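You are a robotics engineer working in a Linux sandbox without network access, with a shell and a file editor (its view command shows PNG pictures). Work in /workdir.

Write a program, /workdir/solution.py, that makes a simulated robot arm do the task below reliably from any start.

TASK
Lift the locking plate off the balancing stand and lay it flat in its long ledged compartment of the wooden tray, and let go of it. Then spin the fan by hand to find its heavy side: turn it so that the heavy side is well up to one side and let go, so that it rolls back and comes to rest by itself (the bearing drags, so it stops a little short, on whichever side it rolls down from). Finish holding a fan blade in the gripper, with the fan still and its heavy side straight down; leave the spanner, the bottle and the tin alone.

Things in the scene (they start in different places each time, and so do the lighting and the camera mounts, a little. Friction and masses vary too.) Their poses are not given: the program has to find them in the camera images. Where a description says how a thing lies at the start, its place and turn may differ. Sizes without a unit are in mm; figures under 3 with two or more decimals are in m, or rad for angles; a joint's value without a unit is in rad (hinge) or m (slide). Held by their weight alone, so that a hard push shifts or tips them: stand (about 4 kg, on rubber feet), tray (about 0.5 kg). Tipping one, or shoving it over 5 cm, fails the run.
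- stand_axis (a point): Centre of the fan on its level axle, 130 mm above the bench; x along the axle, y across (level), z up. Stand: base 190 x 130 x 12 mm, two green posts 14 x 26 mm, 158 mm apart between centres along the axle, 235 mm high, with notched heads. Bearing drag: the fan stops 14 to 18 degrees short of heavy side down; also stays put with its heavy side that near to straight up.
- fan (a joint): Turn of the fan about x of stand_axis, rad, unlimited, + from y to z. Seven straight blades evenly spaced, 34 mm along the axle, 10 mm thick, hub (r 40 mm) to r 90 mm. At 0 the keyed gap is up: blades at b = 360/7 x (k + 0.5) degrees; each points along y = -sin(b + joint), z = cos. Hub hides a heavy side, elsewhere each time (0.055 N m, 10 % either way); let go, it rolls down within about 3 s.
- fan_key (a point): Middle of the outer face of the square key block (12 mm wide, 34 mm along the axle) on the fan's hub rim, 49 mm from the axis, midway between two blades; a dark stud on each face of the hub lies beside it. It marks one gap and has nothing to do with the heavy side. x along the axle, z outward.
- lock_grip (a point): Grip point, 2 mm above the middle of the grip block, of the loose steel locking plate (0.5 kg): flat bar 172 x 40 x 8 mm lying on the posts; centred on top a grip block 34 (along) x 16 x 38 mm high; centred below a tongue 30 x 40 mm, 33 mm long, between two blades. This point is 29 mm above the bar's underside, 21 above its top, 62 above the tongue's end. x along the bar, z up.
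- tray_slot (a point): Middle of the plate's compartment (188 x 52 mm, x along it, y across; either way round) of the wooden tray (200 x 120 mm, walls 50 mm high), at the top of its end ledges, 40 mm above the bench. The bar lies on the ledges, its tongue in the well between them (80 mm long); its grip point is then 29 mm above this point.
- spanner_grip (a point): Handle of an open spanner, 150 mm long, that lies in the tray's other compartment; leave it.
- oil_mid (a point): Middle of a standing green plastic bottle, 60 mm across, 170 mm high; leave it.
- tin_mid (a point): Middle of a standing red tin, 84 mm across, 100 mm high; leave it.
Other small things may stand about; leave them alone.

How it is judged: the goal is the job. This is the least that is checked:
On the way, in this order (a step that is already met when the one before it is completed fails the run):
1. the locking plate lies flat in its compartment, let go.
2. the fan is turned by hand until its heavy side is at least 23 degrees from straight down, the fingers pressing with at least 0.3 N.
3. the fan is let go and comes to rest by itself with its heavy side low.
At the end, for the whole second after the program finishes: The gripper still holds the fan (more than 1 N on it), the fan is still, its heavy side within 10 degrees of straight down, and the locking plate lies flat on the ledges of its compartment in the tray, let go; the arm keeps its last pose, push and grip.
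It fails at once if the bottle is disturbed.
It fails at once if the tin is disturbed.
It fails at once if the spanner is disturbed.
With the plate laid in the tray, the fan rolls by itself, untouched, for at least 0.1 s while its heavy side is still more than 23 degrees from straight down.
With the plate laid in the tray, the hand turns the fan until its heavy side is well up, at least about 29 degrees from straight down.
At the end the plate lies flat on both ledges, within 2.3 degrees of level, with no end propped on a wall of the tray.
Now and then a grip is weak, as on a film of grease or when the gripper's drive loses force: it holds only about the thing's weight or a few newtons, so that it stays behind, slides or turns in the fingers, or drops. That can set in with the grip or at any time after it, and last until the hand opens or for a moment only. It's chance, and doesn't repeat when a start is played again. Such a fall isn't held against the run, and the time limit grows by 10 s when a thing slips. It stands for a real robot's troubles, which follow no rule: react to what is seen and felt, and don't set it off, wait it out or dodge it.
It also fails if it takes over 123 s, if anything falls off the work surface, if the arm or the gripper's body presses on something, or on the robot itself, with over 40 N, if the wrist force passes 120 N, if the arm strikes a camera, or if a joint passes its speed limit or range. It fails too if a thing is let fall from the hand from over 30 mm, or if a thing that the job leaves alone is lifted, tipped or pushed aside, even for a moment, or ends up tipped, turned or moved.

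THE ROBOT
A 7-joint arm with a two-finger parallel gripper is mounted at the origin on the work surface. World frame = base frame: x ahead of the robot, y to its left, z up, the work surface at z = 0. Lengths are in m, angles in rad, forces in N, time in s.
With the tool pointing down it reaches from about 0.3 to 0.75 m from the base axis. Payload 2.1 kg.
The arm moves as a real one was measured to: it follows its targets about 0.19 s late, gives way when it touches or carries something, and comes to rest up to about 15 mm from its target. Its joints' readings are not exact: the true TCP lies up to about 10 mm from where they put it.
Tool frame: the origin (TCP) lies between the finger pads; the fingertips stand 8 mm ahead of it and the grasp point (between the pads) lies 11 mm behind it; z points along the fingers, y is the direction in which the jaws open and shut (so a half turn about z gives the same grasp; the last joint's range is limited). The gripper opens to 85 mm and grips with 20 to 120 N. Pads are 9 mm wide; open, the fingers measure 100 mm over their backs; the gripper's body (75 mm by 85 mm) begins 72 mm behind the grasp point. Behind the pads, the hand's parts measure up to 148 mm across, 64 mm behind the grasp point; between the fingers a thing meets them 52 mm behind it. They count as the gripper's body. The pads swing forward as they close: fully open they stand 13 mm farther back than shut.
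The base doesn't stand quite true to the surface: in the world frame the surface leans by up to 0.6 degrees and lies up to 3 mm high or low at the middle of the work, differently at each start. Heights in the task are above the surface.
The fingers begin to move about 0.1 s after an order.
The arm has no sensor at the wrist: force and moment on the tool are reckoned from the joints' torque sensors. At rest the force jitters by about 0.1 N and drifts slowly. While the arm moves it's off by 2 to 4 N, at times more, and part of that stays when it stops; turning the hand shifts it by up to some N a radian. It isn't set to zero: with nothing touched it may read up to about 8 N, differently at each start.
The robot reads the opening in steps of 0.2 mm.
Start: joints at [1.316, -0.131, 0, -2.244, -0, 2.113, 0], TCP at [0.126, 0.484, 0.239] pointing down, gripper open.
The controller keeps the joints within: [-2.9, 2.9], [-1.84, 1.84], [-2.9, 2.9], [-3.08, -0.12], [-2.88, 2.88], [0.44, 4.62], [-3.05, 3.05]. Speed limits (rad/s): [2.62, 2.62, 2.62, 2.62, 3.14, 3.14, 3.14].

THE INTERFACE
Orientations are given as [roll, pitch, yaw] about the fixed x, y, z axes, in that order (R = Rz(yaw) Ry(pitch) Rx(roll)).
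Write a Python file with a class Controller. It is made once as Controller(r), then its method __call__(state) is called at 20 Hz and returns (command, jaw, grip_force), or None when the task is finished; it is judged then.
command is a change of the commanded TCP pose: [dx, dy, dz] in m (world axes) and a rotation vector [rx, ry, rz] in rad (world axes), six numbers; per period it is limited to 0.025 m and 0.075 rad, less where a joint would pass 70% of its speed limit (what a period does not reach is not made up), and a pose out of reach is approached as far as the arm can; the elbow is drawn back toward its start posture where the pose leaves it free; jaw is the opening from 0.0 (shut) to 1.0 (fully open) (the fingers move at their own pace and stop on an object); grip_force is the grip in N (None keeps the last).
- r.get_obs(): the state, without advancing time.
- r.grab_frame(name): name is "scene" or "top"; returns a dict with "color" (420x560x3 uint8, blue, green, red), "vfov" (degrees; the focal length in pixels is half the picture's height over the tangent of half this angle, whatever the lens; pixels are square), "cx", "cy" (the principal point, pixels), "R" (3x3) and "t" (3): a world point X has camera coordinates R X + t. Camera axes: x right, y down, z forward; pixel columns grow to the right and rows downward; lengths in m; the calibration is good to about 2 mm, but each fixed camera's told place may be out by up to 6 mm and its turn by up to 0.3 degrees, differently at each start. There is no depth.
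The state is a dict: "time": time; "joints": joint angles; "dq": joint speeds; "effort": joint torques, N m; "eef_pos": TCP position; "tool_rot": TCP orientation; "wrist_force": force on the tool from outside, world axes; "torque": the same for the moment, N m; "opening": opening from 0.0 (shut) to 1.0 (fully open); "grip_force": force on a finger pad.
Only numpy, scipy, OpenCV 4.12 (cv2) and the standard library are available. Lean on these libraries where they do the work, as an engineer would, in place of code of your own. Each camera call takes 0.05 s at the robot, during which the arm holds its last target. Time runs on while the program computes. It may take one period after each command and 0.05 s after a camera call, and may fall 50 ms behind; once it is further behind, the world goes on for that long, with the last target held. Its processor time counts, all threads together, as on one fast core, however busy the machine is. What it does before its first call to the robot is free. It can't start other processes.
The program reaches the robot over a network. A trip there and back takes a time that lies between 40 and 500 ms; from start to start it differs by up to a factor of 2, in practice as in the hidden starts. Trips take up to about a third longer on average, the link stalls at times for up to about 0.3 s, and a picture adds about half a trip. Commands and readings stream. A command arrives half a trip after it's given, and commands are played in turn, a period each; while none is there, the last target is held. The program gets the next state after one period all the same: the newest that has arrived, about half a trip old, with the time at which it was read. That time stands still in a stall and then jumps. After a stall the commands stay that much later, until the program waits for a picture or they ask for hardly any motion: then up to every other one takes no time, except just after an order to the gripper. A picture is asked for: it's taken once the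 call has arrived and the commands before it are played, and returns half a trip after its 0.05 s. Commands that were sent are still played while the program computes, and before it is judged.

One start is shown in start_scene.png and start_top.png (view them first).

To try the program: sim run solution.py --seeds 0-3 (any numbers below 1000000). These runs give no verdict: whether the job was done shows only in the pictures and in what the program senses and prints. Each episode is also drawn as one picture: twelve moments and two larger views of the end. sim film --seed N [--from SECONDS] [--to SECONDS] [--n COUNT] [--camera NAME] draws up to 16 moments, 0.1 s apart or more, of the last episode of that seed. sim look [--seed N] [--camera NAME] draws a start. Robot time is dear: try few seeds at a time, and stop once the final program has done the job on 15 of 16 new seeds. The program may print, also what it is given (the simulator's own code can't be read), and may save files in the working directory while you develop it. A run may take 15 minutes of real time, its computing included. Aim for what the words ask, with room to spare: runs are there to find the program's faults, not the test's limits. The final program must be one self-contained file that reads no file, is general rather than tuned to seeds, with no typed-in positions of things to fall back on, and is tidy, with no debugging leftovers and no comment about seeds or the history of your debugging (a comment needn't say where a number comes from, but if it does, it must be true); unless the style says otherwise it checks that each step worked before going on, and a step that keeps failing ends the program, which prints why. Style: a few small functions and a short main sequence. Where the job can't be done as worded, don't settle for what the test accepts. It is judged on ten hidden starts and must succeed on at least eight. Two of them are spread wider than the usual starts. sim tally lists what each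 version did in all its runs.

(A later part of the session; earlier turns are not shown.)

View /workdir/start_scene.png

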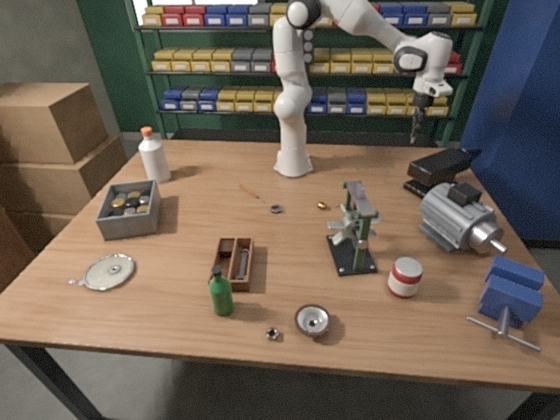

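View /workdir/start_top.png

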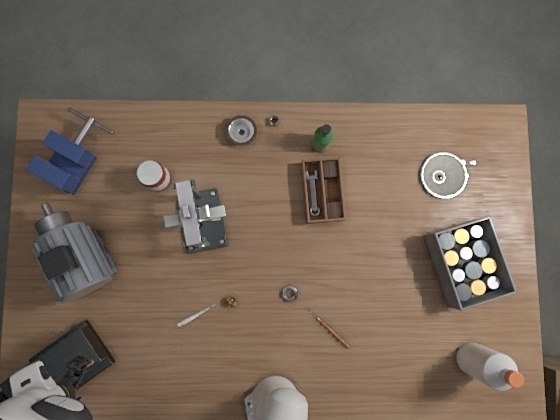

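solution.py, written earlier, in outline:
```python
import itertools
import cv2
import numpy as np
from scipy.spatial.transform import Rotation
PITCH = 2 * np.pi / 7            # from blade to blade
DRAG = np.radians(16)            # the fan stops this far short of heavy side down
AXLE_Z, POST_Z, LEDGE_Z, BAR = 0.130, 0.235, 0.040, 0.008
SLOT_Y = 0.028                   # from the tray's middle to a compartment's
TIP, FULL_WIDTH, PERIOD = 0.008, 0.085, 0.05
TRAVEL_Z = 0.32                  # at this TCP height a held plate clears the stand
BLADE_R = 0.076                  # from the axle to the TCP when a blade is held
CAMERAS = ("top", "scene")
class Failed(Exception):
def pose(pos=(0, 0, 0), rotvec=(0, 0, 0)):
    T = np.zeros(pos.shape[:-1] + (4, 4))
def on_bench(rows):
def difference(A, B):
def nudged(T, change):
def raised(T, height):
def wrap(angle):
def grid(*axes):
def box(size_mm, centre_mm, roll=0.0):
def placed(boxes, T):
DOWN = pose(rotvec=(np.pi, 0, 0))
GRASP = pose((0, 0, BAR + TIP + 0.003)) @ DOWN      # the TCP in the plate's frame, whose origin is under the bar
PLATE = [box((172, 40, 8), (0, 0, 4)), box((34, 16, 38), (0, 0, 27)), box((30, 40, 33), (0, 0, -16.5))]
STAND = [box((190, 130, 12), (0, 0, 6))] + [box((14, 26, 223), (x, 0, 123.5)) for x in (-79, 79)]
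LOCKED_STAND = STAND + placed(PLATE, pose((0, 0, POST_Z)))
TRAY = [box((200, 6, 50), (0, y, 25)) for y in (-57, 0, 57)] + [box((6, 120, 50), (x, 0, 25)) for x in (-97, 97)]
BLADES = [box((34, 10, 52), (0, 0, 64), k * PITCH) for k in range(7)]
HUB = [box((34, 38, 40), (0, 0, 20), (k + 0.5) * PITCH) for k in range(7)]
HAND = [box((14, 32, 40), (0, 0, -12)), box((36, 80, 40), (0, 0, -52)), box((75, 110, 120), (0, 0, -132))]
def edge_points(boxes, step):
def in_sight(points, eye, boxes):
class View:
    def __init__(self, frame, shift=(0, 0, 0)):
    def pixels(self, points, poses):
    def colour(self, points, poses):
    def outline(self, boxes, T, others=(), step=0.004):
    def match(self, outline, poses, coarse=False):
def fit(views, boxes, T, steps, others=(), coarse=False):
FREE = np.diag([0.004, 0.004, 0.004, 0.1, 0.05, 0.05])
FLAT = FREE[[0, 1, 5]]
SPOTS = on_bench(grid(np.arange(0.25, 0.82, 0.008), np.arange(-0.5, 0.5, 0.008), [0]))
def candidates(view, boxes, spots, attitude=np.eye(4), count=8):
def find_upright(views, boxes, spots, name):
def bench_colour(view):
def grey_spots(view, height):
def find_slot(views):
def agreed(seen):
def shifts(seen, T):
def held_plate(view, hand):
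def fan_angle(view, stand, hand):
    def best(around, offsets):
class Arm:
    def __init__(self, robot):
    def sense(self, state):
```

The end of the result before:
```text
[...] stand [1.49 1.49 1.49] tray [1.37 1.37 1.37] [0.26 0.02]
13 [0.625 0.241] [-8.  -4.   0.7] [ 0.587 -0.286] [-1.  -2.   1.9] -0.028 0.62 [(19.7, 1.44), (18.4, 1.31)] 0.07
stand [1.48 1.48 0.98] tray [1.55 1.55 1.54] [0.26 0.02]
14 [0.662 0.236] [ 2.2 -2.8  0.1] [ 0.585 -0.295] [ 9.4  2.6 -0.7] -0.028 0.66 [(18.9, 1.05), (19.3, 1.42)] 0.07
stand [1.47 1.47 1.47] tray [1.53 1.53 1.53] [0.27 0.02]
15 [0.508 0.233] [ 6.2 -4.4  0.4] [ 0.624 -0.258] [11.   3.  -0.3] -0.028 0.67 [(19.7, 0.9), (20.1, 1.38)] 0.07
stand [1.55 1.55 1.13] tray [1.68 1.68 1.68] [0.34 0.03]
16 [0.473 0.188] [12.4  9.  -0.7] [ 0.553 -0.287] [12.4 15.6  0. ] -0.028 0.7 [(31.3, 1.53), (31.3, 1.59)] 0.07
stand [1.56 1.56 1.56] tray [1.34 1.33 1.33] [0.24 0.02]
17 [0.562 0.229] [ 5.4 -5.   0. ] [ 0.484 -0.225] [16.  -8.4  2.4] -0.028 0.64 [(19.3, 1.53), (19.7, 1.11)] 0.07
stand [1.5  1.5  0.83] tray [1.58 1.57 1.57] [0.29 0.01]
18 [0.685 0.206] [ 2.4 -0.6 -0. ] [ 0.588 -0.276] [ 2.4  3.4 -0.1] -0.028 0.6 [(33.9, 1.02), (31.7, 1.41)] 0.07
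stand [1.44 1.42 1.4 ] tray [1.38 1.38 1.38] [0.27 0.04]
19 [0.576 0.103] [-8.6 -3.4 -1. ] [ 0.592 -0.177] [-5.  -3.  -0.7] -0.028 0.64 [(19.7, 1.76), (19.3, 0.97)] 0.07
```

```bash
cd /workdir; sed -i '/print(name, np.sort/d; /print(np.round(tints/d' solution.py; cat > wrap.txt <<'E'


import pickle, time
_C = Controller
class _R:
    def __init__(s, r): s.r, s.fr, s.c = r, [], None
    def grab_frame(s, n):
        f = s.r.grab_frame(n); s.fr.append((n, f, s.c.arm.time, s.c.arm.pose)); return f
class Controller(_C):
    def __init__(s, r):
        s.R = _R(r); s.R.c = s; s.log = []; super().__init__(s.R)
    def __call__(s, st):
        try:
            o = super().__call__(st)
        except Exception:
            import traceback; print(traceback.format_exc()); o = None
        s.log.append((st, s.arm.goal, s.arm.sent, s.arm.jaw))
        if o is None:
            n = "data/r_%d.pkl" % (time.time() * 1000); pickle.dump((s.R.fr, s.log), open(n, "wb")); print("LOG", n)
        return o
E
cat > go.sh <<'E'
cat solution.py wrap.txt > dev.py; sim run dev.py --seeds $1 > log.txt
python3 - <<'F'
import re,os
t=open('log.txt').read()
for b in re.split(r'(?m)^(?=seed \d+:)',t):
    m=re.match(r'seed (\d+):',b);f=re.search(r'LOG (\S+)',b)
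    if m and f: os.rename(f[1],f'data/r{m[1]}.pkl')
print(re.sub(r'    LOG.*\n','',t))
F
E
time bash go.sh 0,16
```

```text
seed 0: ran (39.74 s, 0.69 s of it while the program computed)
  peaks (forces smoothed over 0.04 s; joint_speed as a share of its limit): {'wrist_N': 52.79, 'joint_speed': 0.35}
  printed:
    stand [0.635 0.09  0.009] [ 7.4 -2.4  9.4] [ -2.2   1.5 235. ] 19.375
    held [-0.3 -3.7  1.8  1.1  2.2 -0. ] 1.5186561
    down [ 2.  -0.4 39.6  0.  -0.8 -0. ] [-12.70672678   1.02010971  47.12549762]
    Stopped: lay.
seed 16: ran (82.5 s, 0.81 s of it while the program computed)
  peaks (forces smoothed over 0.04 s; joint_speed as a share of its limit): {'wrist_N': 17.29, 'joint_speed': 0.36}
  printed:
    stand [0.485 0.195 0.007] [8.5 3.6 7. ] [  0.5  -2.4 235. ] 20.3
    held [-3.8  5.3  1.6 -0.3  1.7  0. ] 2.7611237
    down [ 0.9 -0.3  4.2 -0.1 -0.2 -0. ] [-1.56185313  1.84353554  8.93488201]
    laid [ 5.4 -4.   3.  -6.2  1.1 -0.4] 2.9059966 44.625
      fan 44.6 12.9 1.66
      fan 46.3 12.9 1.66
      fan 58.4 13.3 1.66
      fan 59.0 13.3 1.66
      fan 70.4 13.3 1.66
      fan 71.0 13.3 1.7
      fan 79.9 -2.6 1.32
    Done: the plate is in the tray and the fan is held with its heavy side down.
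seed 0 drawn, picture: /workdir/pics/film_25_0.png
seed 16 drawn, picture: /workdir/pics/film_25_16.png
2 run


real	1m9.280s
user	0m0.039s
sys	0m0.018s
```

View /workdir/pics/film_25_0.png

View /workdir/pics/film_25_16.png

```bash
cd /workdir; cat > lg.py <<'E'
import sys,pickle,numpy as np
from solution import *
fr,log=pickle.load(open(f'data/r{sys.argv[1]}.pkl','rb'));a,b,dt=map(float,sys.argv[2:5]);last=-1
for st,g,s,j in log:
    if a<=st['time']<=b and st['time']>=last+dt-.01:
        last=st['time'];T=pose(st["eef_pos"], Rotation.from_euler("xyz", st["tool_rot"]).as_rotvec())
        print('%.1f'%last,'goal',(g[:3,3]*1e3).round(),'trim',((s-g)[:3,3]*1e3).round(),'err',(difference(T,g)*[1e3,1e3,1e3,57,57,57]).round(1),'F',st['wrist_force'].round(1),'w %.1f/%.0f pad %.1f'%(st['opening']*85,j*1e3,st['grip_force']))
E
python3 lg.py 0 19 40 .4; python3 lg.py 16 0 83 .6
```

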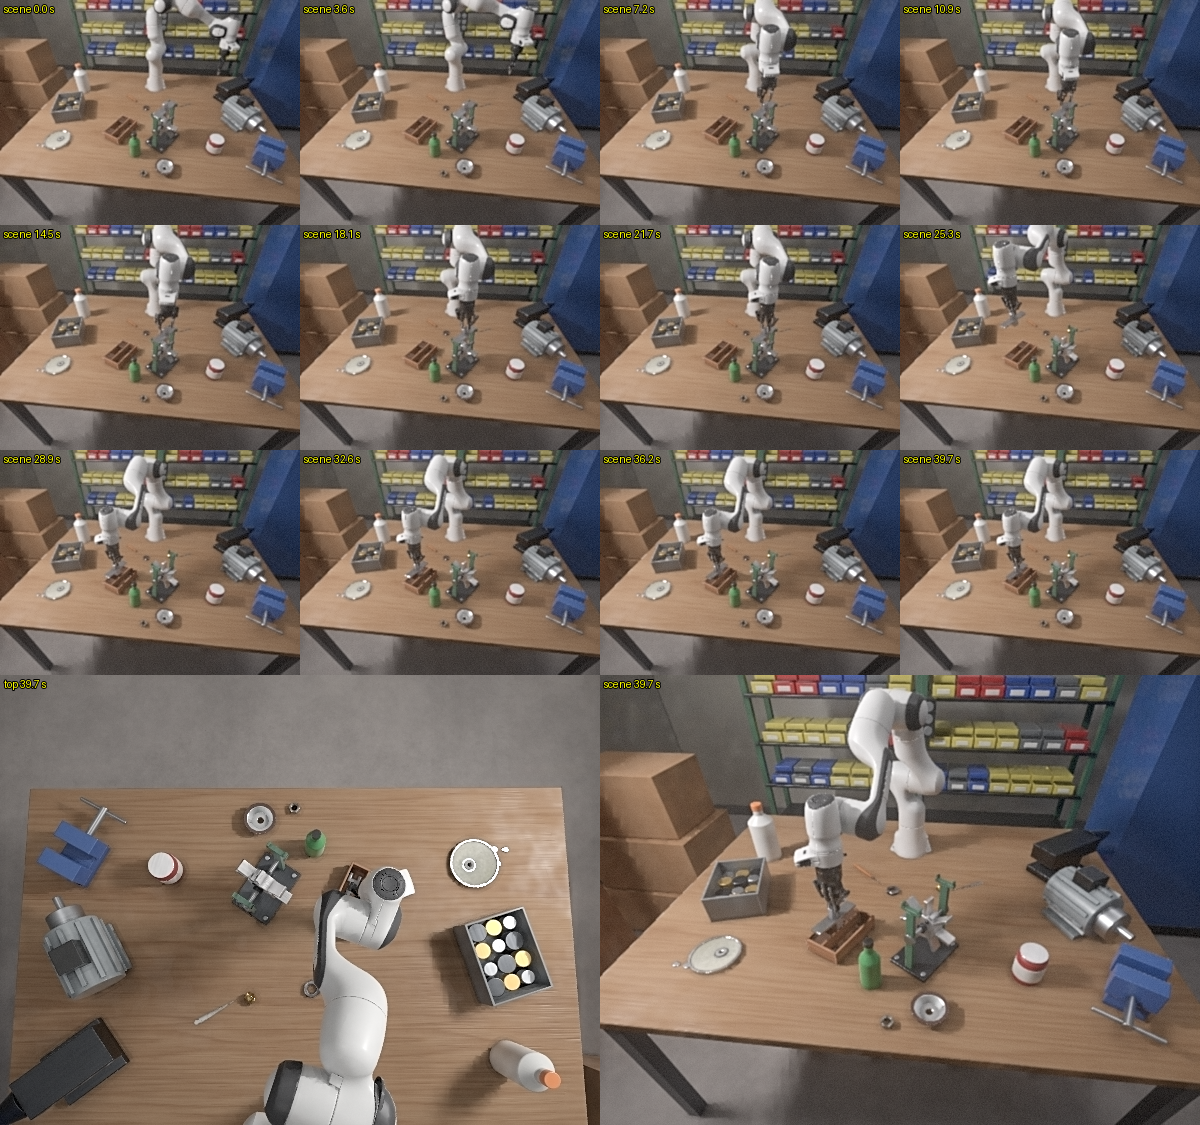

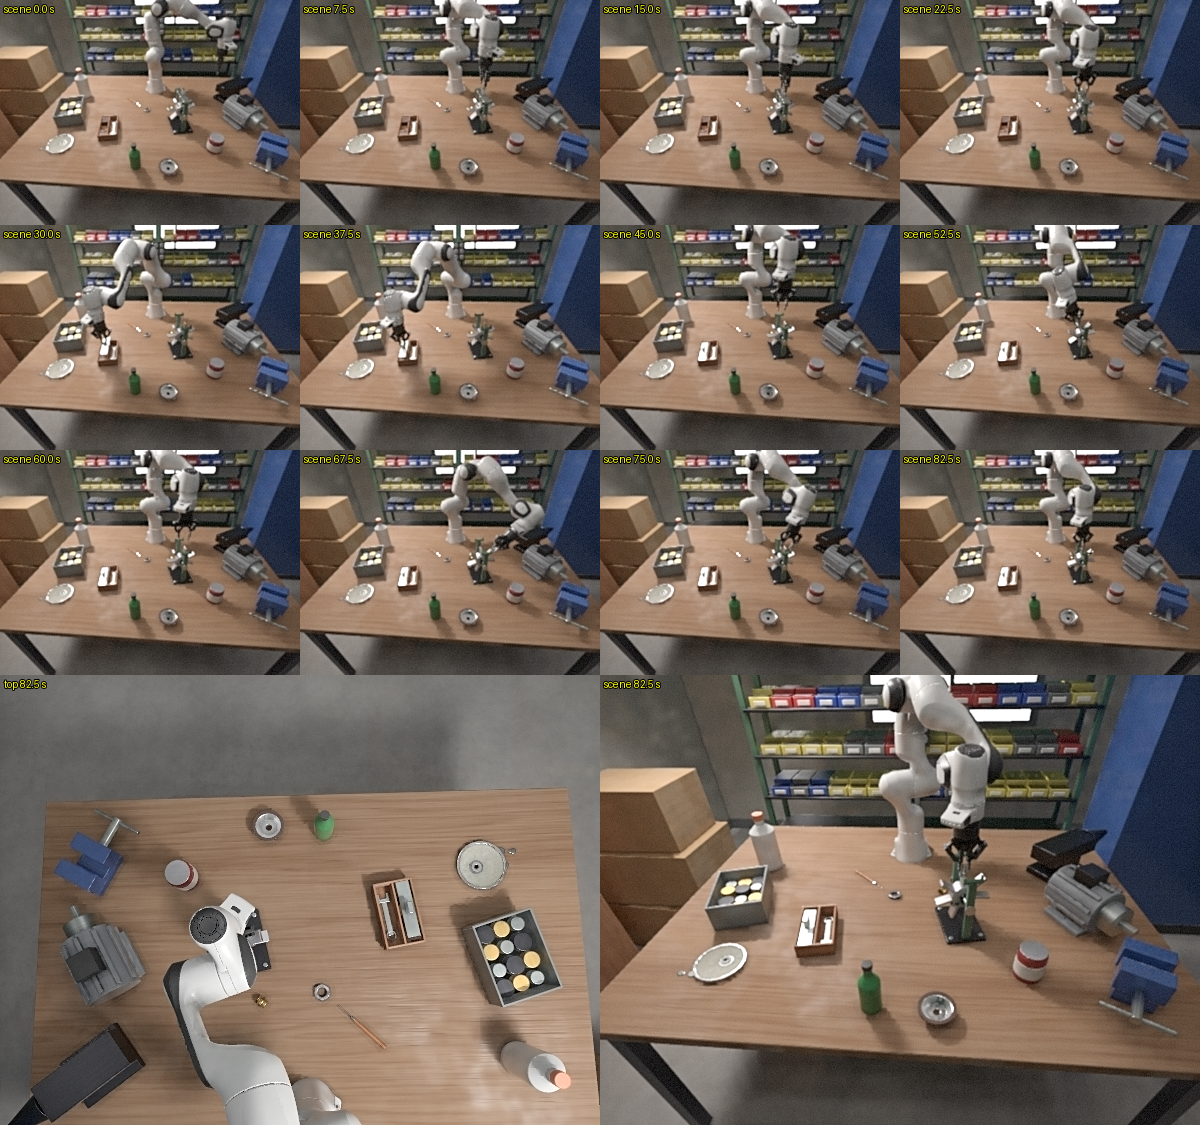

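```text
19.0 goal [632.  90. 278.] trim [0. 0. 0.] err [-0.4  2.9 -5.2  1.  -0.4  0.7] F [ 4.3 -3.  -5.2] w 15.1/54 pad 20.9
19.4 goal [632.  90. 276.] trim [0. 0. 0.] err [-0.6  2.3 -3.1  1.  -0.4  0.7] F [ 4.3 -3.  -5.5] w 47.1/36 pad 0.0
19.9 goal [633.  92. 263.] trim [0. 0. 0.] err [-1.7  1.   9.7  1.1 -0.4  0.7] F [ 4.4 -2.9 -5.6] w 43.1/36 pad 0.0
20.4 goal [633.  92. 263.] trim [0. 0. 0.] err [-3.   2.6 -0.5  1.   0.5  0.6] F [ 4.5 -3.1 -4.5] w 36.0/36 pad 0.0
20.8 goal [633.  92. 263.] trim [ 3. -2.  1.] err [-3.1  2.3 -1.9  1.   0.7  0.6] F [ 5.  -3.  -4.3] w 36.0/36 pad 0.0
21.2 goal [633.  92. 263.] trim [ 3. -2.  1.] err [-2.4 -0.2 -1.8  0.2  0.5  0.1] F [ 4.6 -2.1 -4.6] w 36.0/0 pad 0.0
21.7 goal [633.  92. 263.] trim [ 3. -2.  1.] err [-2.4 -0.2 -1.8  0.2  0.5  0.1] F [ 4.5 -2.  -4.8] w 32.4/0 pad 0.0
22.1 goal [633.  92. 268.] trim [ 3. -2.  1.] err [-1.6  0.5 -5.9  0.2  0.3  0.2] F [ 4.3 -2.3 -4.4] w 13.1/0 pad 99.4
22.5 goal [633.  92. 312.] trim [ 3. -2.  1.] err [ -1.6   0.5 -49.5   0.2   0.3   0.2] F [ 4.3 -2.3 -4.4] w 13.1/0 pad 99.4
22.9 goal [633.  92. 320.] trim [ 3. -2.  1.] err [ -0.8   0.8 -55.4   0.2   0.2   0.2] F [  4.3  -2.4 -12.3] w 13.1/0 pad 98.6
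23.3 goal [632.  85. 320.] trim [ 3. -2.  1.] err [  3.8   7.7 -21.6   0.2   0.1   0. ] F [  4.   -2.4 -11.3] w 13.1/0 pad 98.6
23.7 goal [620.  13. 320.] trim [ 3. -2.  1.] err [ 15.8  79.7 -16.5   0.2   0.1  -2. ] F [  4.   -2.6 -11.9] w 13.1/0 pad 98.6
24.3 goal [ 593. -152.  320.] trim [ 3. -2.  1.] err [ 39.4 162.4 -15.8  -0.3   0.5  -5.9] F [  5.3  -2.1 -10.3] w 13.1/0 pad 98.7
24.7 goal [ 584. -206.  320.] trim [ 3. -2.  1.] err [ 32.5 148.7 -13.8  -0.5   1.   -5.4] F [  2.9   2.  -10.1] w 13.1/0 pad 98.7
25.1 goal [ 584. -206.  276.] trim [ 3. -2.  1.] err [ 8.9 36.6 30.5 -0.9  1.3 -3. ] F [  4.9  -2.7 -11.6] w 13.1/0 pad 98.7
25.5 goal [ 584. -206.  172.] trim [ 3. -2.  1.] err [ -3.6  -3.4 134.3  -0.9   1.3  -1.5] F [  4.6  -1.6 -10.6] w 13.1/0 pad 98.7
25.9 goal [ 584. -206.  128.] trim [ 3. -2.  1.] err [  1.2  -1.5 127.   -1.1   0.8  -1. ] F [ 4.9 -2.6 -7.5] w 13.1/0 pad 98.5
26.4 goal [ 584. -206.  128.] trim [ 3. -2.  1.] err [-3.  -2.3 15.  -1.4  1.4 -0.9] F [  4.   -3.  -11.7] w 13.1/0 pad 98.7
26.8 goal [ 584. -206.  128.] trim [ 3. -2.  1.] err [ -3.2  -2.3 -14.7  -1.3   1.4  -0.8] F [  3.2  -3.5 -10.5] w 13.1/0 pad 98.7
27.2 goal [ 584. -206.  128.] trim [ 3. -2.  1.] err [ -2.6  -1.7 -14.8  -1.1   1.3  -0.8] F [  3.3  -3.6 -10.6] w 13.1/0 pad 98.7
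27.6 goal [ 584. -206.  128.] trim [ 4. -1. 13.] err [ -2.4  -1.1 -15.   -0.9   1.2  -0.8] F [  3.4  -3.7 -10.6] w 13.1/0 pad 98.7
28.0 goal [ 584. -206.  128.] trim [ 4. -1. 13.] err [ -2.   -0.5 -15.   -0.7   1.1  -0.9] F [  2.9  -3.8 -11.5] w 13.1/0 pad 98.6
28.4 goal [ 584. -206.  128.] trim [ 4. -1. 13.] err [ 1.4 -2.7 -3.6 -0.7  0.  -0.4] F [  3.8  -2.6 -12. ] w 13.1/0 pad 98.5
28.8 goal [ 584. -206.  128.] trim [ 4. -1. 13.] err [ 1.7 -1.7 -3.7 -0.6 -0.  -0.4] F [  4.   -2.7 -11.9] w 13.1/0 pad 98.5
29.7 goal [ 584. -205.  128.] trim [ 4. -1. 13.] err [ 1.9 -2.3 -3.3 -0.1  0.5 -0.4] F [  4.1  -3.  -11.9] w 13.1/0 pad 98.5
30.1 goal [ 583. -202.  127.] trim [ 4. -1. 13.] err [ 2.2 -5.3 -1.9  0.7  2.1 -0.4] F [  4.2  -3.1 -11.8] w 13.1/0 pad 98.5
30.5 goal [ 583. -202.  127.] trim [ 4. -1. 13.] err [ 5.9 -2.1 -4.7  0.2  0.4 -0. ] F [  5.3  -2.9 -10.4] w 13.1/0 pad 98.5
30.9 goal [ 583. -202.  127.] trim [ 1.  0. 17.] err [ 4.8 -1.5 -3.8  0.2  0.3 -0. ] F [  5.5  -3.  -10.4] w 13.1/0 pad 98.5
31.3 goal [ 583. -202.  127.] trim [ 1.  0. 17.] err [ 4.8 -1.2 -3.9  0.2  0.3  0. ] F [  5.7  -3.1 -10.5] w 13.1/0 pad 98.5
31.8 goal [ 583. -202.  127.] trim [ 1.  0. 17.] err [ 1.4  0.3 -0.1  0.2  0.   0. ] F [  5.7  -2.9 -11. ] w 13.1/0 pad 98.5
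32.2 goal [ 583. -202.  109.] trim [ 1.  0. 17.] err [ 0.9  0.6 16.8  0.2 -0.   0. ] F [  6.   -3.  -10.7] w 13.1/0 pad 98.5
32.6 goal [ 583. -202.   89.] trim [ 1.  0. 17.] err [-0.   1.  34.3  0.2 -0.2  0. ] F [ 5.9 -3.5 -9.4] w 13.1/0 pad 98.6
33.0 goal [ 583. -202.   89.] trim [ 1.  0. 17.] err [-3.3  1.8 19.5  0.1 -0.5 -0. ] F [ 1.5 -2.  -0.7] w 13.1/0 pad 99.7
33.5 goal [ 583. -202.   89.] trim [ 3. -1.  1.] err [-3.3  1.8 19.5  0.1 -0.5 -0. ] F [ 1.1 -2.1  0.1] w 13.1/0 pad 99.7
33.8 goal [ 583. -202.   89.] trim [ 3. -1.  1.] err [-3.2  1.7 19.2  0.1 -0.5 -0. ] F [-0.6 -2.1  7.1] w 13.1/0 pad 100.5
34.2 goal [ 583. -202.   89.] trim [  6.  -2. -14.] err [-3.2  1.5 19.1  0.1 -0.5 -0. ] F [-1.5 -1.7  8.7] w 13.1/0 pad 100.6
34.6 goal [ 583. -202.   89.] trim [  6.  -2. -14.] err [-3.1  1.5 18.7  0.1 -0.5 -0. ] F [-3.4 -0.7 17.1] w 13.1/0 pad 101.7
35.1 goal [ 583. -202.   89.] trim [  8.  -4. -29.] err [-3.1  1.5 18.7  0.1 -0.5 -0. ] F [-3.5 -1.  17.1] w 13.1/0 pad 101.6
35.5 goal [ 583. -202.   89.] trim [  8.  -4. -29.] err [-1.5  0.9 18.4  0.1 -0.6 -0. ] F [-6.9 -0.4 25.5] w 13.1/0 pad 102.7
36.0 goal [ 583. -202.   89.] trim [ 10.  -4. -30.] err [-1.6  0.9 18.4  0.1 -0.6 -0. ] F [-6.8 -0.6 25.7] w 13.1/0 pad 102.7
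36.4 goal [ 583. -202.   88.] trim [ 10.  -4. -30.] err [ 1.9 -0.1 18.7 -0.  -0.8 -0. ] F [-7.3  0.  25.7] w 13.1/0 pad 102.8
36.8 goal [ 583. -202.   72.] trim [ 10.  -4. -30.] err [ 1.9 -0.1 35.4 -0.  -0.8 -0. ] F [-7.3 -0.  25.8] w 13.1/0 pad 102.8
37.2 goal [ 583. -202.   50.] trim [ 10.  -4. -30.] err [ 1.9 -0.1 57.3  0.  -0.8 -0. ] F [-8.2 -0.2 32. ] w 13.1/0 pad 103.6
37.7 goal [ 583. -202.   49.] trim [ 10.  -4. -30.] err [ 2.  -0.3 57.7  0.  -0.8 -0. ] F [-12.    0.8  45.1] w 13.1/0 pad 105.3
38.1 goal [ 583. -202.   49.] trim [ 10.  -4. -30.] err [ 2.  -0.4 57.7  0.  -0.8 -0. ] F [-12.7   1.1  47.1] w 13.1/0 pad 105.5
0.0 goal [126. 484. 241.] trim [0. 0. 0.] err [ 0.   0.  -1.4  0.   0.   0. ] F [2.2 0.2 1.8] w 85.0/70 pad 0.0
1.6 goal [126. 484. 245.] trim [0. 0. 0.] err [ 0.   0.  -5.3  0.  -0.   0. ] F [2.3 0.2 1.9] w 85.0/70 pad 0.0
2.1 goal [132. 479. 320.] trim [0. 0. 0.] err [ -5.3   5.9 -70.3  -0.    0.   -0.4] F [2.9 0.1 0. ] w 69.9/70 pad 0.0
2.8 goal [236. 392. 315.] trim [0. 0. 0.] err [-1.005e+02  8.880e+01  2.600e+00  5.000e-01  1.000e-01 -8.000e+00] F [-0.4  0.1  0.9] w 69.9/70 pad 0.0
3.4 goal [406. 251. 306.] trim [0. 0. 0.] err [-1.344e+02  1.277e+02  4.600e+00  1.000e-01  7.000e-01 -1.230e+01] F [0.9 1.5 1.7] w 69.9/70 pad 0.0
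4.0 goal [477. 191. 303.] trim [0. 0. 0.] err [-54.6  32.5   0.9   1.2   1.   -4.9] F [1.6 0.3 2.2] w 69.9/70 pad 0.0
4.6 goal [477. 191. 303.] trim [0. 0. 0.] err [-5.5 -6.1 -3.4 -0.8  0.  -0.7] F [ 1.3 -1.   1.6] w 69.9/70 pad 0.0
5.2 goal [477. 191. 303.] trim [0. 0. 0.] err [-5.5 -5.4 -2.6 -0.9 -0.  -0.5] F [ 1.5 -1.5  1.4] w 69.9/70 pad 0.0
5.8 goal [477. 191. 303.] trim [4. 4. 2.] err [-5.6 -5.6 -2.8 -1.  -0.  -0.6] F [ 1.8 -1.3  1.8] w 69.9/70 pad 0.0
6.4 goal [477. 191. 303.] trim [4. 4. 2.] err [-1.1 -1.4 -0.8 -0.3  0.  -0.1] F [ 1.2 -1.5  1.6] w 69.9/70 pad 0.0
7.0 goal [477. 191. 303.] trim [4. 4. 2.] err [-1.1 -1.4 -0.8 -0.3  0.  -0.1] F [ 1.3 -1.4  1.6] w 69.9/70 pad 0.0
7.6 goal [477. 191. 271.] trim [4. 4. 2.] err [-1.1 -1.5 30.8 -0.3  0.  -0.1] F [ 1.3 -1.5  1.7] w 69.9/70 pad 0.0
8.2 goal [477. 191. 225.] trim [4. 4. 2.] err [ 4.5  0.7 48.2 -0.5  0.1 -0.1] F [ 2.4 -0.5  2.3] w 69.9/70 pad 0.0
8.8 goal [477. 191. 221.] trim [4. 4. 2.] err [ 9.4  2.3 29.  -0.1 -0.8 -0.1] F [-3.7 -1.7 18.5] w 69.9/70 pad 8.2
9.4 goal [477. 191. 221.] trim [4. 4. 2.] err [ 9.4  2.3 29.  -0.1 -0.9 -0.1] F [-3.5 -1.6 18.7] w 69.9/70 pad 8.3
10.0 goal [477. 191. 223.] trim [4. 4. 2.] err [ 9.4  2.3 27.3 -0.1 -0.9 -0.1] F [-3.5 -1.6 18.6] w 69.9/70 pad 8.3
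10.6 goal [477. 191. 276.] trim [4. 4. 2.] err [  9.4   2.3 -25.7  -0.1  -0.9  -0.1] F [-2.  -0.9 10.4] w 69.9/70 pad 4.2
11.2 goal [477. 191. 276.] trim [4. 4. 2.] err [ 9.2  2.2 -4.  -0.1 -0.9 -0.1] F [1.9 0.9 0.3] w 69.9/70 pad 0.0
11.8 goal [477. 191. 276.] trim [4. 4. 2.] err [ 8.9  2.1 -4.1 -0.1 -0.8 -0.1] F [2.  0.9 0.3] w 69.9/69 pad 0.0
12.4 goal [477. 191. 276.] trim [4. 4. 2.] err [ 8.9  2.1 -4.1 -0.1 -0.8 -0.1] F [1.9 1.  0.3] w 67.0/56 pad 0.0
13.1 goal [477. 191. 276.] trim [4. 4. 2.] err [ 8.9  2.2 -4.1 -0.1 -0.8 -0.2] F [1.9 1.  0.3] w 54.2/44 pad 0.0
13.7 goal [477. 191. 276.] trim [4. 4. 2.] err [ 8.9  2.2 -4.  -0.1 -0.8 -0.2] F [2.1 1.  0.4] w 41.9/32 pad 0.0
14.3 goal [477. 191. 276.] trim [4. 4. 2.] err [ 8.8  2.1 -3.8 -0.1 -0.8 -0.1] F [2.  1.  0.9] w 33.1/70 pad 20.4
14.9 goal [477. 191. 276.] trim [4. 4. 2.] err [ 8.4  2.  -3.9 -0.1 -0.8  2.7] F [2.2 1.1 1. ] w 69.9/70 pad 0.0
15.5 goal [480. 192. 276.] trim [4. 4. 2.] err [ 6.1  0.5 -3.9 -0.1 -0.7 27. ] F [1.8 0.9 0.8] w 69.9/70 pad 0.0
16.1 goal [484. 193. 276.] trim [4. 4. 2.] err [ 2.7 -0.6 -3.7 -0.2 -0.7 38.8] F [ 1.  -0.6  1.7] w 69.9/70 pad 0.0
16.7 goal [486. 193. 276.] trim [4. 4. 2.] err [ 2.5 -1.3 -1.6 -0.1 -1.  24. ] F [0.4 0.1 0.7] w 69.9/70 pad 0.0
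17.3 goal [486. 193. 276.] trim [4. 4. 2.] err [ 4.5 -1.1 -1.7  0.  -1.1  3.3] F [-1.6  0.7  1.8] w 69.9/54 pad 0.0
17.9 goal [486. 193. 276.] trim [4. 4. 2.] err [ 4.8 -1.  -1.7  0.  -1.1  1.6] F [-1.4  0.8  2. ] w 53.9/48 pad 0.0
18.5 goal [486. 193. 276.] trim [4. 4. 2.] err [ 4.7 -1.  -1.7  0.  -1.1  1.6] F [-1.4  0.8  2.1] w 45.9/36 pad 0.0
19.1 goal [486. 193. 276.] trim [4. 4. 2.] err [ 4.7 -1.  -1.7  0.  -1.1  1.6] F [-1.4  0.8  2. ] w 33.1/23 pad 0.0
19.8 goal [486. 193. 276.] trim [4. 4. 2.] err [ 4.8 -0.6 -1.5  0.1 -1.1  1.5] F [-1.5  1.   2.1] w 21.1/54 pad 0.3
20.4 goal [486. 193. 274.] trim [4. 4. 2.] err [ 4.7 -0.1  0.4  0.2 -1.   1.4] F [-0.4  1.   2.6] w 49.5/36 pad 0.0
21.0 goal [486. 192. 261.] trim [4. 4. 2.] err [ 4.6  0.1 11.8  0.2 -0.8  1.4] F [0.  1.  3.5] w 36.0/36 pad 0.0
21.6 goal [486. 192. 261.] trim [2. 5. 1.] err [ 3.6 -1.   1.1 -0.2  0.3  1.3] F [-0.2  0.8  4.2] w 36.0/36 pad 0.0
22.2 goal [486. 192. 261.] trim [-1.  6.  0.] err [ 3.7 -0.6  1.2 -0.2  0.2  0.4] F [-0.9  0.9  4.1] w 36.0/36 pad 0.0
22.8 goal [486. 192. 261.] trim [-1.  6.  0.] err [ 2.8  0.4 -1.4 -0.2  0.2  0.1] F [-0.6  1.1  3.3] w 36.0/36 pad 0.0
23.4 goal [486. 192. 261.] trim [-1.  6.  0.] err [ 2.6  0.6 -1.8 -0.2  0.2  0.1] F [-0.5  1.   3.4] w 20.2/0 pad 0.0
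24.1 goal [486. 192. 285.] trim [-1.  6.  0.] err [  2.7   0.6 -25.2  -0.2   0.1   0.1] F [-0.6  0.4  4. ] w 13.1/0 pad 99.6
24.7 goal [486. 192. 320.] trim [-1.  6.  0.] err [  2.    0.6 -46.1  -0.1   0.1   0.1] F [-0.8  0.8 -4.8] w 13.1/0 pad 98.5
25.3 goal [490. 169. 320.] trim [-1.  6.  0.] err [ -2.2  24.  -15.5   0.   -0.4   0.1] F [-0.1  0.6 -4.4] w 13.1/0 pad 98.6
25.9 goal [513.  35. 320.] trim [-1.  6.  0.] err [-15.8 126.6 -15.8   0.2   0.   -1.1] F [-1.   3.8 -4.2] w 13.1/0 pad 98.5
26.5 goal [ 544. -148.  320.] trim [-1.  6.  0.] err [-24.  160.  -14.7   1.2   0.2  -1.6] F [-0.7  1.7 -4.4] w 13.1/0 pad 98.5
27.1 goal [ 566. -282.  320.] trim [-1.  6.  0.] err [-31.3 116.  -12.3   0.2  -0.5  -1.5] F [ 0.1  1.5 -2.8] w 13.1/0 pad 98.6
27.7 goal [ 570. -306.  287.] trim [-1.  6.  0.] err [-13.4  15.9  19.3   0.    0.1  -1.8] F [-0.1  1.3 -4. ] w 13.1/0 pad 98.6
28.3 goal [ 570. -306.  141.] trim [-1.  6.  0.] err [ -3.8   5.4 124.    0.4   1.   -1.4] F [-0.3  0.3 -0.6] w 13.1/0 pad 98.6
28.9 goal [ 570. -306.  126.] trim [-1.  6.  0.] err [ -7.7   5.8 -10.3   0.4   1.8  -1.4] F [ 0.   0.9 -4.2] w 13.1/0 pad 98.5
29.6 goal [ 570. -306.  126.] trim [-1.  6.  0.] err [ -5.2   7.  -15.7   1.1   1.3  -1.4] F [-1.   0.5 -2.8] w 13.1/0 pad 98.5
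30.1 goal [ 570. -306.  126.] trim [ 2. -1. 13.] err [ -3.9   8.5 -16.    1.7   0.9  -1.5] F [-1.4 -0.3 -2.4] w 13.1/0 pad 98.6
30.8 goal [ 570. -306.  126.] trim [ 2. -1. 13.] err [ 0.2  4.9 -5.9  1.  -0.1 -1. ] F [ 0.   0.1 -4.2] w 13.1/0 pad 98.6
31.4 goal [ 570. -306.  126.] trim [ 2. -1. 13.] err [ 0.9  4.4 -3.1  1.  -0.4 -0.7] F [ 0.1 -0.4 -4.2] w 13.1/0 pad 98.6
32.0 goal [ 570. -306.  126.] trim [ 1. -5. 16.] err [ 0.8  4.4 -3.3  1.  -0.4 -0.5] F [ 0.5 -0.3 -3.8] w 13.1/0 pad 98.5
33.0 goal [ 572. -307.  125.] trim [ 1. -5. 16.] err [-1.8  3.1 -1.9  0.2  0.5  0.3] F [ 0.9  0.1 -3.4] w 13.1/0 pad 98.5
33.6 goal [ 574. -311.  124.] trim [ 1. -5. 16.] err [-1.7  0.3  0.6 -0.3  0.7 -0.1] F [ 0.2  0.4 -3.3] w 13.1/0 pad 98.6
34.2 goal [ 574. -311.  124.] trim [ 3. -4. 15.] err [-1.2 -0.3  0.7 -0.2  0.5 -0.1] F [-0.4 -0.5 -3.4] w 13.1/0 pad 98.6
34.9 goal [ 574. -311.  117.] trim [ 3. -4. 15.] err [ 0.2 -0.2  8.7 -0.2  0.1 -0. ] F [-0.7 -0.6 -3.4] w 13.1/0 pad 98.6
35.5 goal [ 574. -311.   86.] trim [ 3. -4. 15.] err [ 0.3  0.  35.8 -0.2 -0.1 -0.1] F [-0.3 -1.  -1.8] w 13.1/0 pad 98.6
36.1 goal [ 574. -311.   86.] trim [ 3. -4. 15.] err [-1.   0.7  3.4 -0.1  0.1 -0.1] F [-0.4 -0.2 -2.2] w 13.1/0 pad 98.6
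36.7 goal [ 574. -311.   86.] trim [ 3. -4. 12.] err [-0.5  0.5  3.5 -0.1 -0.  -0. ] F [-0.3  0.  -2.2] w 13.1/0 pad 98.6
37.3 goal [ 574. -311.   86.] trim [ 4. -4. 10.] err [-0.6  0.4  2.8 -0.  -0.  -0. ] F [-0.5  0.4 -2.2] w 13.1/0 pad 98.6
37.9 goal [ 574. -311.   81.] trim [ 4. -4. 10.] err [-0.5  0.5  6.   0.  -0.  -0. ] F [ 0.  -0.3 -2.6] w 13.1/0 pad 98.6
38.5 goal [ 574. -311.   47.] trim [ 4. -4. 10.] err [ 0.3  0.1 31.7 -0.  -0.1 -0. ] F [ 0.4 -0.2 -2.2] w 13.1/0 pad 98.6
39.1 goal [ 574. -311.   46.] trim [ 4. -4. 10.] err [ 0.9 -0.3 22.2 -0.1 -0.2 -0. ] F [-1.5  1.8  8.9] w 13.1/0 pad 99.9
39.8 goal [ 574. -311.   46.] trim [ 4. -4. 10.] err [ 0.9 -0.3 22.3 -0.1 -0.2 -0. ] F [-1.6  1.8  8.9] w 13.1/34 pad 99.9
40.4 goal [ 574. -311.   61.] trim [ 4. -4. 10.] err [ 3.8 -0.7  4.7 -0.3 -0.7  0. ] F [-1.8  2.6  7.5] w 34.0/34 pad 3.0
41.0 goal [ 574. -311.  126.] trim [ 4. -4. 10.] err [  6.6  -2.8 -51.6  -0.6  -1.3  -0. ] F [ 0.6  0.7 -0.8] w 34.0/34 pad 0.0
41.6 goal [ 574. -311.  223.] trim [ 4. -4. 10.] err [  8.3  -3.3 -89.1  -0.8  -2.    0.1] F [-1.1  0.6  0.1] w 34.0/34 pad 0.0
42.2 goal [ 574. -310.  320.] trim [ 4. -4. 10.] err [  9.3  -3.  -69.1  -0.5  -2.    0.4] F [-0.2  0.3  0.6] w 34.0/34 pad 0.0
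42.8 goal [ 560. -234.  319.] trim [ 4. -4. 10.] err [ 20.9 -76.    8.1  -0.3  -2.4   0.5] F [ 0.1 -1.2  1.3] w 34.0/34 pad 0.0
43.4 goal [528. -50. 316.] trim [ 4. -4. 10.] err [  45.3 -155.3    9.7    1.5   -1.4    1.2] F [-0.6 -1.   2.4] w 34.0/34 pad 0.0
44.0 goal [499. 118. 314.] trim [ 4. -4. 10.] err [  39.2 -143.5   10.8    0.9   -0.6    1.5] F [ 0.3 -0.5  2. ] w 34.0/34 pad 0.0
44.6 goal [486. 194. 313.] trim [ 4. -4. 10.] err [ 17.8 -68.5   9.3  -0.5  -0.4   1.8] F [-0.7 -0.8  2. ] w 34.0/34 pad 0.0
46.3 goal [486. 194. 312.] trim [ 4. -4. 10.] err [-1.4 -6.2  9.3 -0.8 -0.6  1.6] F [0.5 0.1 2.1] w 34.0/50 pad 0.0
46.9 goal [490. 174. 292.] trim [ 4. -4. 10.] err [-5.7 13.9 29.3 -6.7 -1.9  1.6] F [0.6 0.2 2.1] w 34.0/50 pad 0.0
47.6 goal [499. 130. 248.] trim [ 4. -4. 10.] err [-1.5 11.8 32.2 -7.9 -1.7  0.7] F [0.1 1.8 2.9] w 49.9/50 pad 0.0
48.2 goal [499. 130. 248.] trim [1. 3. 6.] err [ 3.  -9.5  5.2 -1.8 -0.2  1.1] F [-0.2 -0.4  2.3] w 49.9/50 pad 0.0
48.8 goal [499. 130. 248.] trim [1. 3. 6.] err [ 2.7 -2.2  4.6 -0.6 -0.2  0.4] F [-1.1 -0.4  2.9] w 49.9/50 pad 0.0
49.4 goal [499. 130. 248.] trim [1. 3. 6.] err [ 2.3 -1.3  3.7 -0.4 -0.1  0.3] F [-1.1  0.1  3.1] w 49.9/50 pad 0.0
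50.0 goal [498. 136. 231.] trim [1. 3. 6.] err [ 3.7 -7.2 20.8 -0.3 -0.1  0.3] F [-1.3  0.2  3. ] w 49.9/50 pad 0.0
50.6 goal [495. 148. 196.] trim [1. 3. 6.] err [  3.6 -13.1  40.5  -0.3  -0.4   0.1] F [-0.7  0.1  3.2] w 49.9/50 pad 0.0
51.2 goal [494. 156. 202.] trim [1. 3. 6.] err [  1.8 -10.   -0.9  -0.3  -0.1   0. ] F [-0.4  0.9  2.8] w 49.9/50 pad 0.0
51.9 goal [491. 169. 208.] trim [1. 3. 6.] err [  2.1 -11.7  -5.8  -0.1  -0.3   1.1] F [0.5 0.2 0.6] w 49.9/0 pad 0.0
52.5 goal [491. 169. 208.] trim [1. 3. 6.] err [ 1.2 -3.6 -0.1  0.2 -0.7  1.4] F [-3.2 -1.   3.3] w 9.1/0 pad 19.4
53.1 goal [487. 186. 212.] trim [1. 3. 6.] err [  4.6 -19.4  -3.7  13.1   2.3   1.2] F [-2.4 -3.4  2.1] w 9.1/0 pad 19.4
53.7 goal [480. 221. 208.] trim [1. 3. 6.] err [  7.1 -33.1   5.6  24.8   5.    0.9] F [ 4.  -1.4 -1.4] w 9.1/0 pad 19.4
54.3 goal [474. 246. 192.] trim [1. 3. 6.] err [  3.7 -22.   16.   21.9   3.5   1.4] F [ 4.5 -1.5  0.2] w 9.1/0 pad 19.6
54.9 goal [474. 249. 189.] trim [1. 3. 6.] err [-1.3 -2.1  3.5  5.4  0.5  0.9] F [ 2.9 -2.   3.9] w 9.1/0 pad 19.9
55.5 goal [474. 250. 189.] trim [1. 3. 6.] err [-1.6  0.2 -0.2  1.6 -0.2  0.7] F [-1.3 -0.1  2.3] w 9.1/24 pad 20.3
56.1 goal [464. 296. 233.] trim [1. 3. 6.] err [ 13.  -46.2 -38.3   0.8  -1.5   0.6] F [-1.3 -0.8  1.5] w 24.0/24 pad 0.2
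56.7 goal [474. 248. 259.] trim [1. 3. 6.] err [ -8.1  47.1 -19.2 -19.8  -7.2   0. ] F [0.2 0.6 2. ] w 24.0/24 pad 0.0
57.3 goal [485. 195. 288.] trim [1. 3. 6.] err [ 11.4  48.7 -19.6 -21.   -5.1  -1.3] F [0.2 1.2 2.5] w 24.0/24 pad 0.0
58.0 goal [485. 195. 288.] trim [1. 3. 6.] err [ 7.7 -4.3  5.5 -1.1 -0.8 -0.8] F [0.3 0.4 2.9] w 24.0/24 pad 0.0
58.9 goal [485. 195. 288.] trim [1. 3. 6.] err [ 5.2 -0.3  3.9 -0.9 -0.7 -0.5] F [ 0.5 -1.   3.2] w 24.0/24 pad 0.0
59.5 goal [486. 191. 286.] trim [1. 3. 6.] err [ 4.4  3.4  6.1 -2.  -0.9 -0.5] F [ 0.6 -0.9  3.1] w 24.0/50 pad 0.0
60.1 goal [499. 130. 248.] trim [1. 3. 6.] err [ -5.7  56.3  33.8 -15.5  -3.4  -0.2] F [-0.1  3.2  2.7] w 49.9/50 pad 0.0
60.7 goal [499. 130. 248.] trim [1. 3. 6.] err [ 1.1 -5.5  4.3 -0.5 -0.5 -0.2] F [0.4 0.8 3.2] w 49.9/50 pad 0.0
61.4 goal [499. 130. 248.] trim [1. 3. 6.] err [ 0.3 -0.7  4.9 -0.4 -0.5  0.1] F [-0.1  1.5  1.9] w 49.9/50 pad 0.0
62.0 goal [498. 136. 231.] trim [1. 3. 6.] err [ 1.7 -6.5 22.2 -0.5 -0.6 -0. ] F [0.  1.4 1.8] w 49.9/50 pad 0.0
62.6 goal [495. 149. 197.] trim [1. 3. 6.] err [ 1.9 -8.8 33.8 -0.3 -0.4  0.1] F [0.7 1.1 3.6] w 49.9/50 pad 0.0
63.2 goal [493. 159. 203.] trim [1. 3. 6.] err [ 2.  -9.5 -1.8 -0.4 -0.2  0.1] F [0.2 0.6 2.7] w 49.9/50 pad 0.0
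63.8 goal [491. 169. 208.] trim [1. 3. 6.] err [ 1.5 -8.  -5.4 -0.2 -0.4  1.3] F [ 1.5 -1.1  1.3] w 49.9/0 pad 0.3
64.4 goal [491. 169. 208.] trim [1. 3. 6.] err [ 1.  -2.1 -0.4  0.  -0.7  1.4] F [-1.5 -1.6  1.4] w 8.9/0 pad 22.5
65.0 goal [487. 186. 212.] trim [1. 3. 6.] err [  4.4 -18.2  -4.2  12.9   2.3   1.2] F [-0.7 -3.5  0.8] w 8.9/0 pad 22.5
65.6 goal [480. 221. 208.] trim [1. 3. 6.] err [  6.8 -31.3   4.8  23.9   4.7   1. ] F [ 4.2 -1.2 -1.6] w 8.9/0 pad 21.9
66.2 goal [475. 245. 193.] trim [1. 3. 6.] err [  3.3 -19.8  13.5  19.9   3.2   1.3] F [4.5 0.1 0.4] w 8.9/0 pad 22.0
66.8 goal [474. 249. 189.] trim [1. 3. 6.] err [-1.2 -2.   2.2  4.8  0.5  0.8] F [ 3.3 -1.9  2.7] w 8.9/0 pad 22.3
67.5 goal [474. 250. 189.] trim [1. 3. 6.] err [-1.4 -0.3 -1.   1.5 -0.2  0.7] F [ 0.3 -0.2  0.6] w 8.9/24 pad 22.6
68.1 goal [464. 296. 233.] trim [1. 3. 6.] err [ 12.9 -44.5 -37.1   0.9  -1.4   0.7] F [ 0.4 -2.   0.7] w 24.0/24 pad 0.2
68.7 goal [474. 248. 259.] trim [1. 3. 6.] err [ -8.1  46.5 -19.4 -19.7  -7.   -0.1] F [0.1 0.9 1.5] w 24.0/24 pad 0.0
69.3 goal [485. 195. 288.] trim [1. 3. 6.] err [ 12.   44.9 -17.4 -19.8  -4.8  -1.3] F [-0.2  1.4  2.3] w 24.0/24 pad 0.0
69.9 goal [485. 195. 288.] trim [1. 3. 6.] err [ 7.6 -3.9  5.3 -1.2 -0.8 -0.7] F [-0.9  1.2  2.8] w 24.0/24 pad 0.0
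70.9 goal [485. 195. 288.] trim [1. 3. 6.] err [ 5.3 -0.3  3.8 -0.9 -0.7 -0.5] F [-1.  -0.2  2.3] w 24.0/24 pad 0.0
71.5 goal [484. 201. 283.] trim [1. 3. 6.] err [ 6.5 -6.4  8.7  1.8 -0.1 -0.5] F [-1.  -0.1  2.4] w 24.0/50 pad 0.0
72.1 goal [479. 224. 264.] trim [1. 3. 6.] err [  2.5 -11.   18.9   7.7   0.9   0.5] F [-0.7 -1.   2.6] w 49.9/50 pad 0.0
72.7 goal [479. 224. 264.] trim [1. 3. 6.] err [-3.2  6.9  0.3  2.2 -0.5  0.6] F [-0.4  0.   1.6] w 49.9/50 pad 0.0
73.3 goal [479. 224. 264.] trim [ 4. -2.  6.] err [-1.7  1.   1.3  0.9 -0.4  0.3] F [-0.5  1.2  1.7] w 49.9/50 pad 0.0
73.9 goal [481. 217. 233.] trim [ 4. -2.  6.] err [-1.9  7.8 32.2  0.7 -0.3  0.2] F [-0.7  0.9  2.1] w 49.9/50 pad 0.0
74.6 goal [482. 212. 211.] trim [ 4. -2.  6.] err [-0.3  4.3 23.8 -0.3  0.7 -0.2] F [0.3 0.6 3.9] w 49.9/50 pad 0.0
75.2 goal [482. 212. 211.] trim [ 4. -2.  6.] err [ 0.2  0.5  4.7 -0.4  0.8 -0.3] F [ 0.6 -0.4  3.7] w 49.9/0 pad 0.0
75.8 goal [482. 211. 211.] trim [ 4. -2.  6.] err [-0.1  2.1  4.5 -1.   0.6 -0.2] F [-0.5  0.8  2.8] w 8.9/0 pad 21.9
76.4 goal [486. 191. 213.] trim [ 4. -2.  6.] err [ -3.7  20.5   3.  -14.4  -2.1  -0.5] F [-4.4  1.5  7.1] w 8.9/0 pad 22.0
77.0 goal [486. 191. 213.] trim [ 4. -2.  6.] err [ 0.9  0.3  5.  -2.2  0.6 -0.7] F [-5.1  4.   4.4] w 8.9/0 pad 23.2
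77.6 goal [486. 191. 213.] trim [ 3. -2.  2.] err [ 0.9  1.   5.  -1.9  0.5 -0.5] F [-7.   2.4  8.8] w 8.9/0 pad 22.5
78.2 goal [486. 191. 213.] trim [ 3. -2.  2.] err [ 1.3 -1.4  4.9 -0.4 -0.1 -0.1] F [-4.   3.   6.6] w 8.9/0 pad 22.5
78.8 goal [486. 191. 213.] trim [ 2. -1. -2.] err [ 1.3 -1.4  4.9 -0.4 -0.1 -0.1] F [-4.   2.9  6.6] w 8.9/0 pad 22.5
79.5 goal [486. 191. 213.] trim [ 2. -1. -2.] err [ 1.3 -1.4  4.9 -0.1 -0.2 -0. ] F [-4.   1.7  8.5] w 8.9/0 pad 22.3
80.5 goal [486. 191. 213.] trim [ 2. -1. -2.] err [ 1.3 -1.4  4.8 -0.1 -0.2 -0. ] F [-4.   1.7  8.4] w 8.9/0 pad 22.3
```

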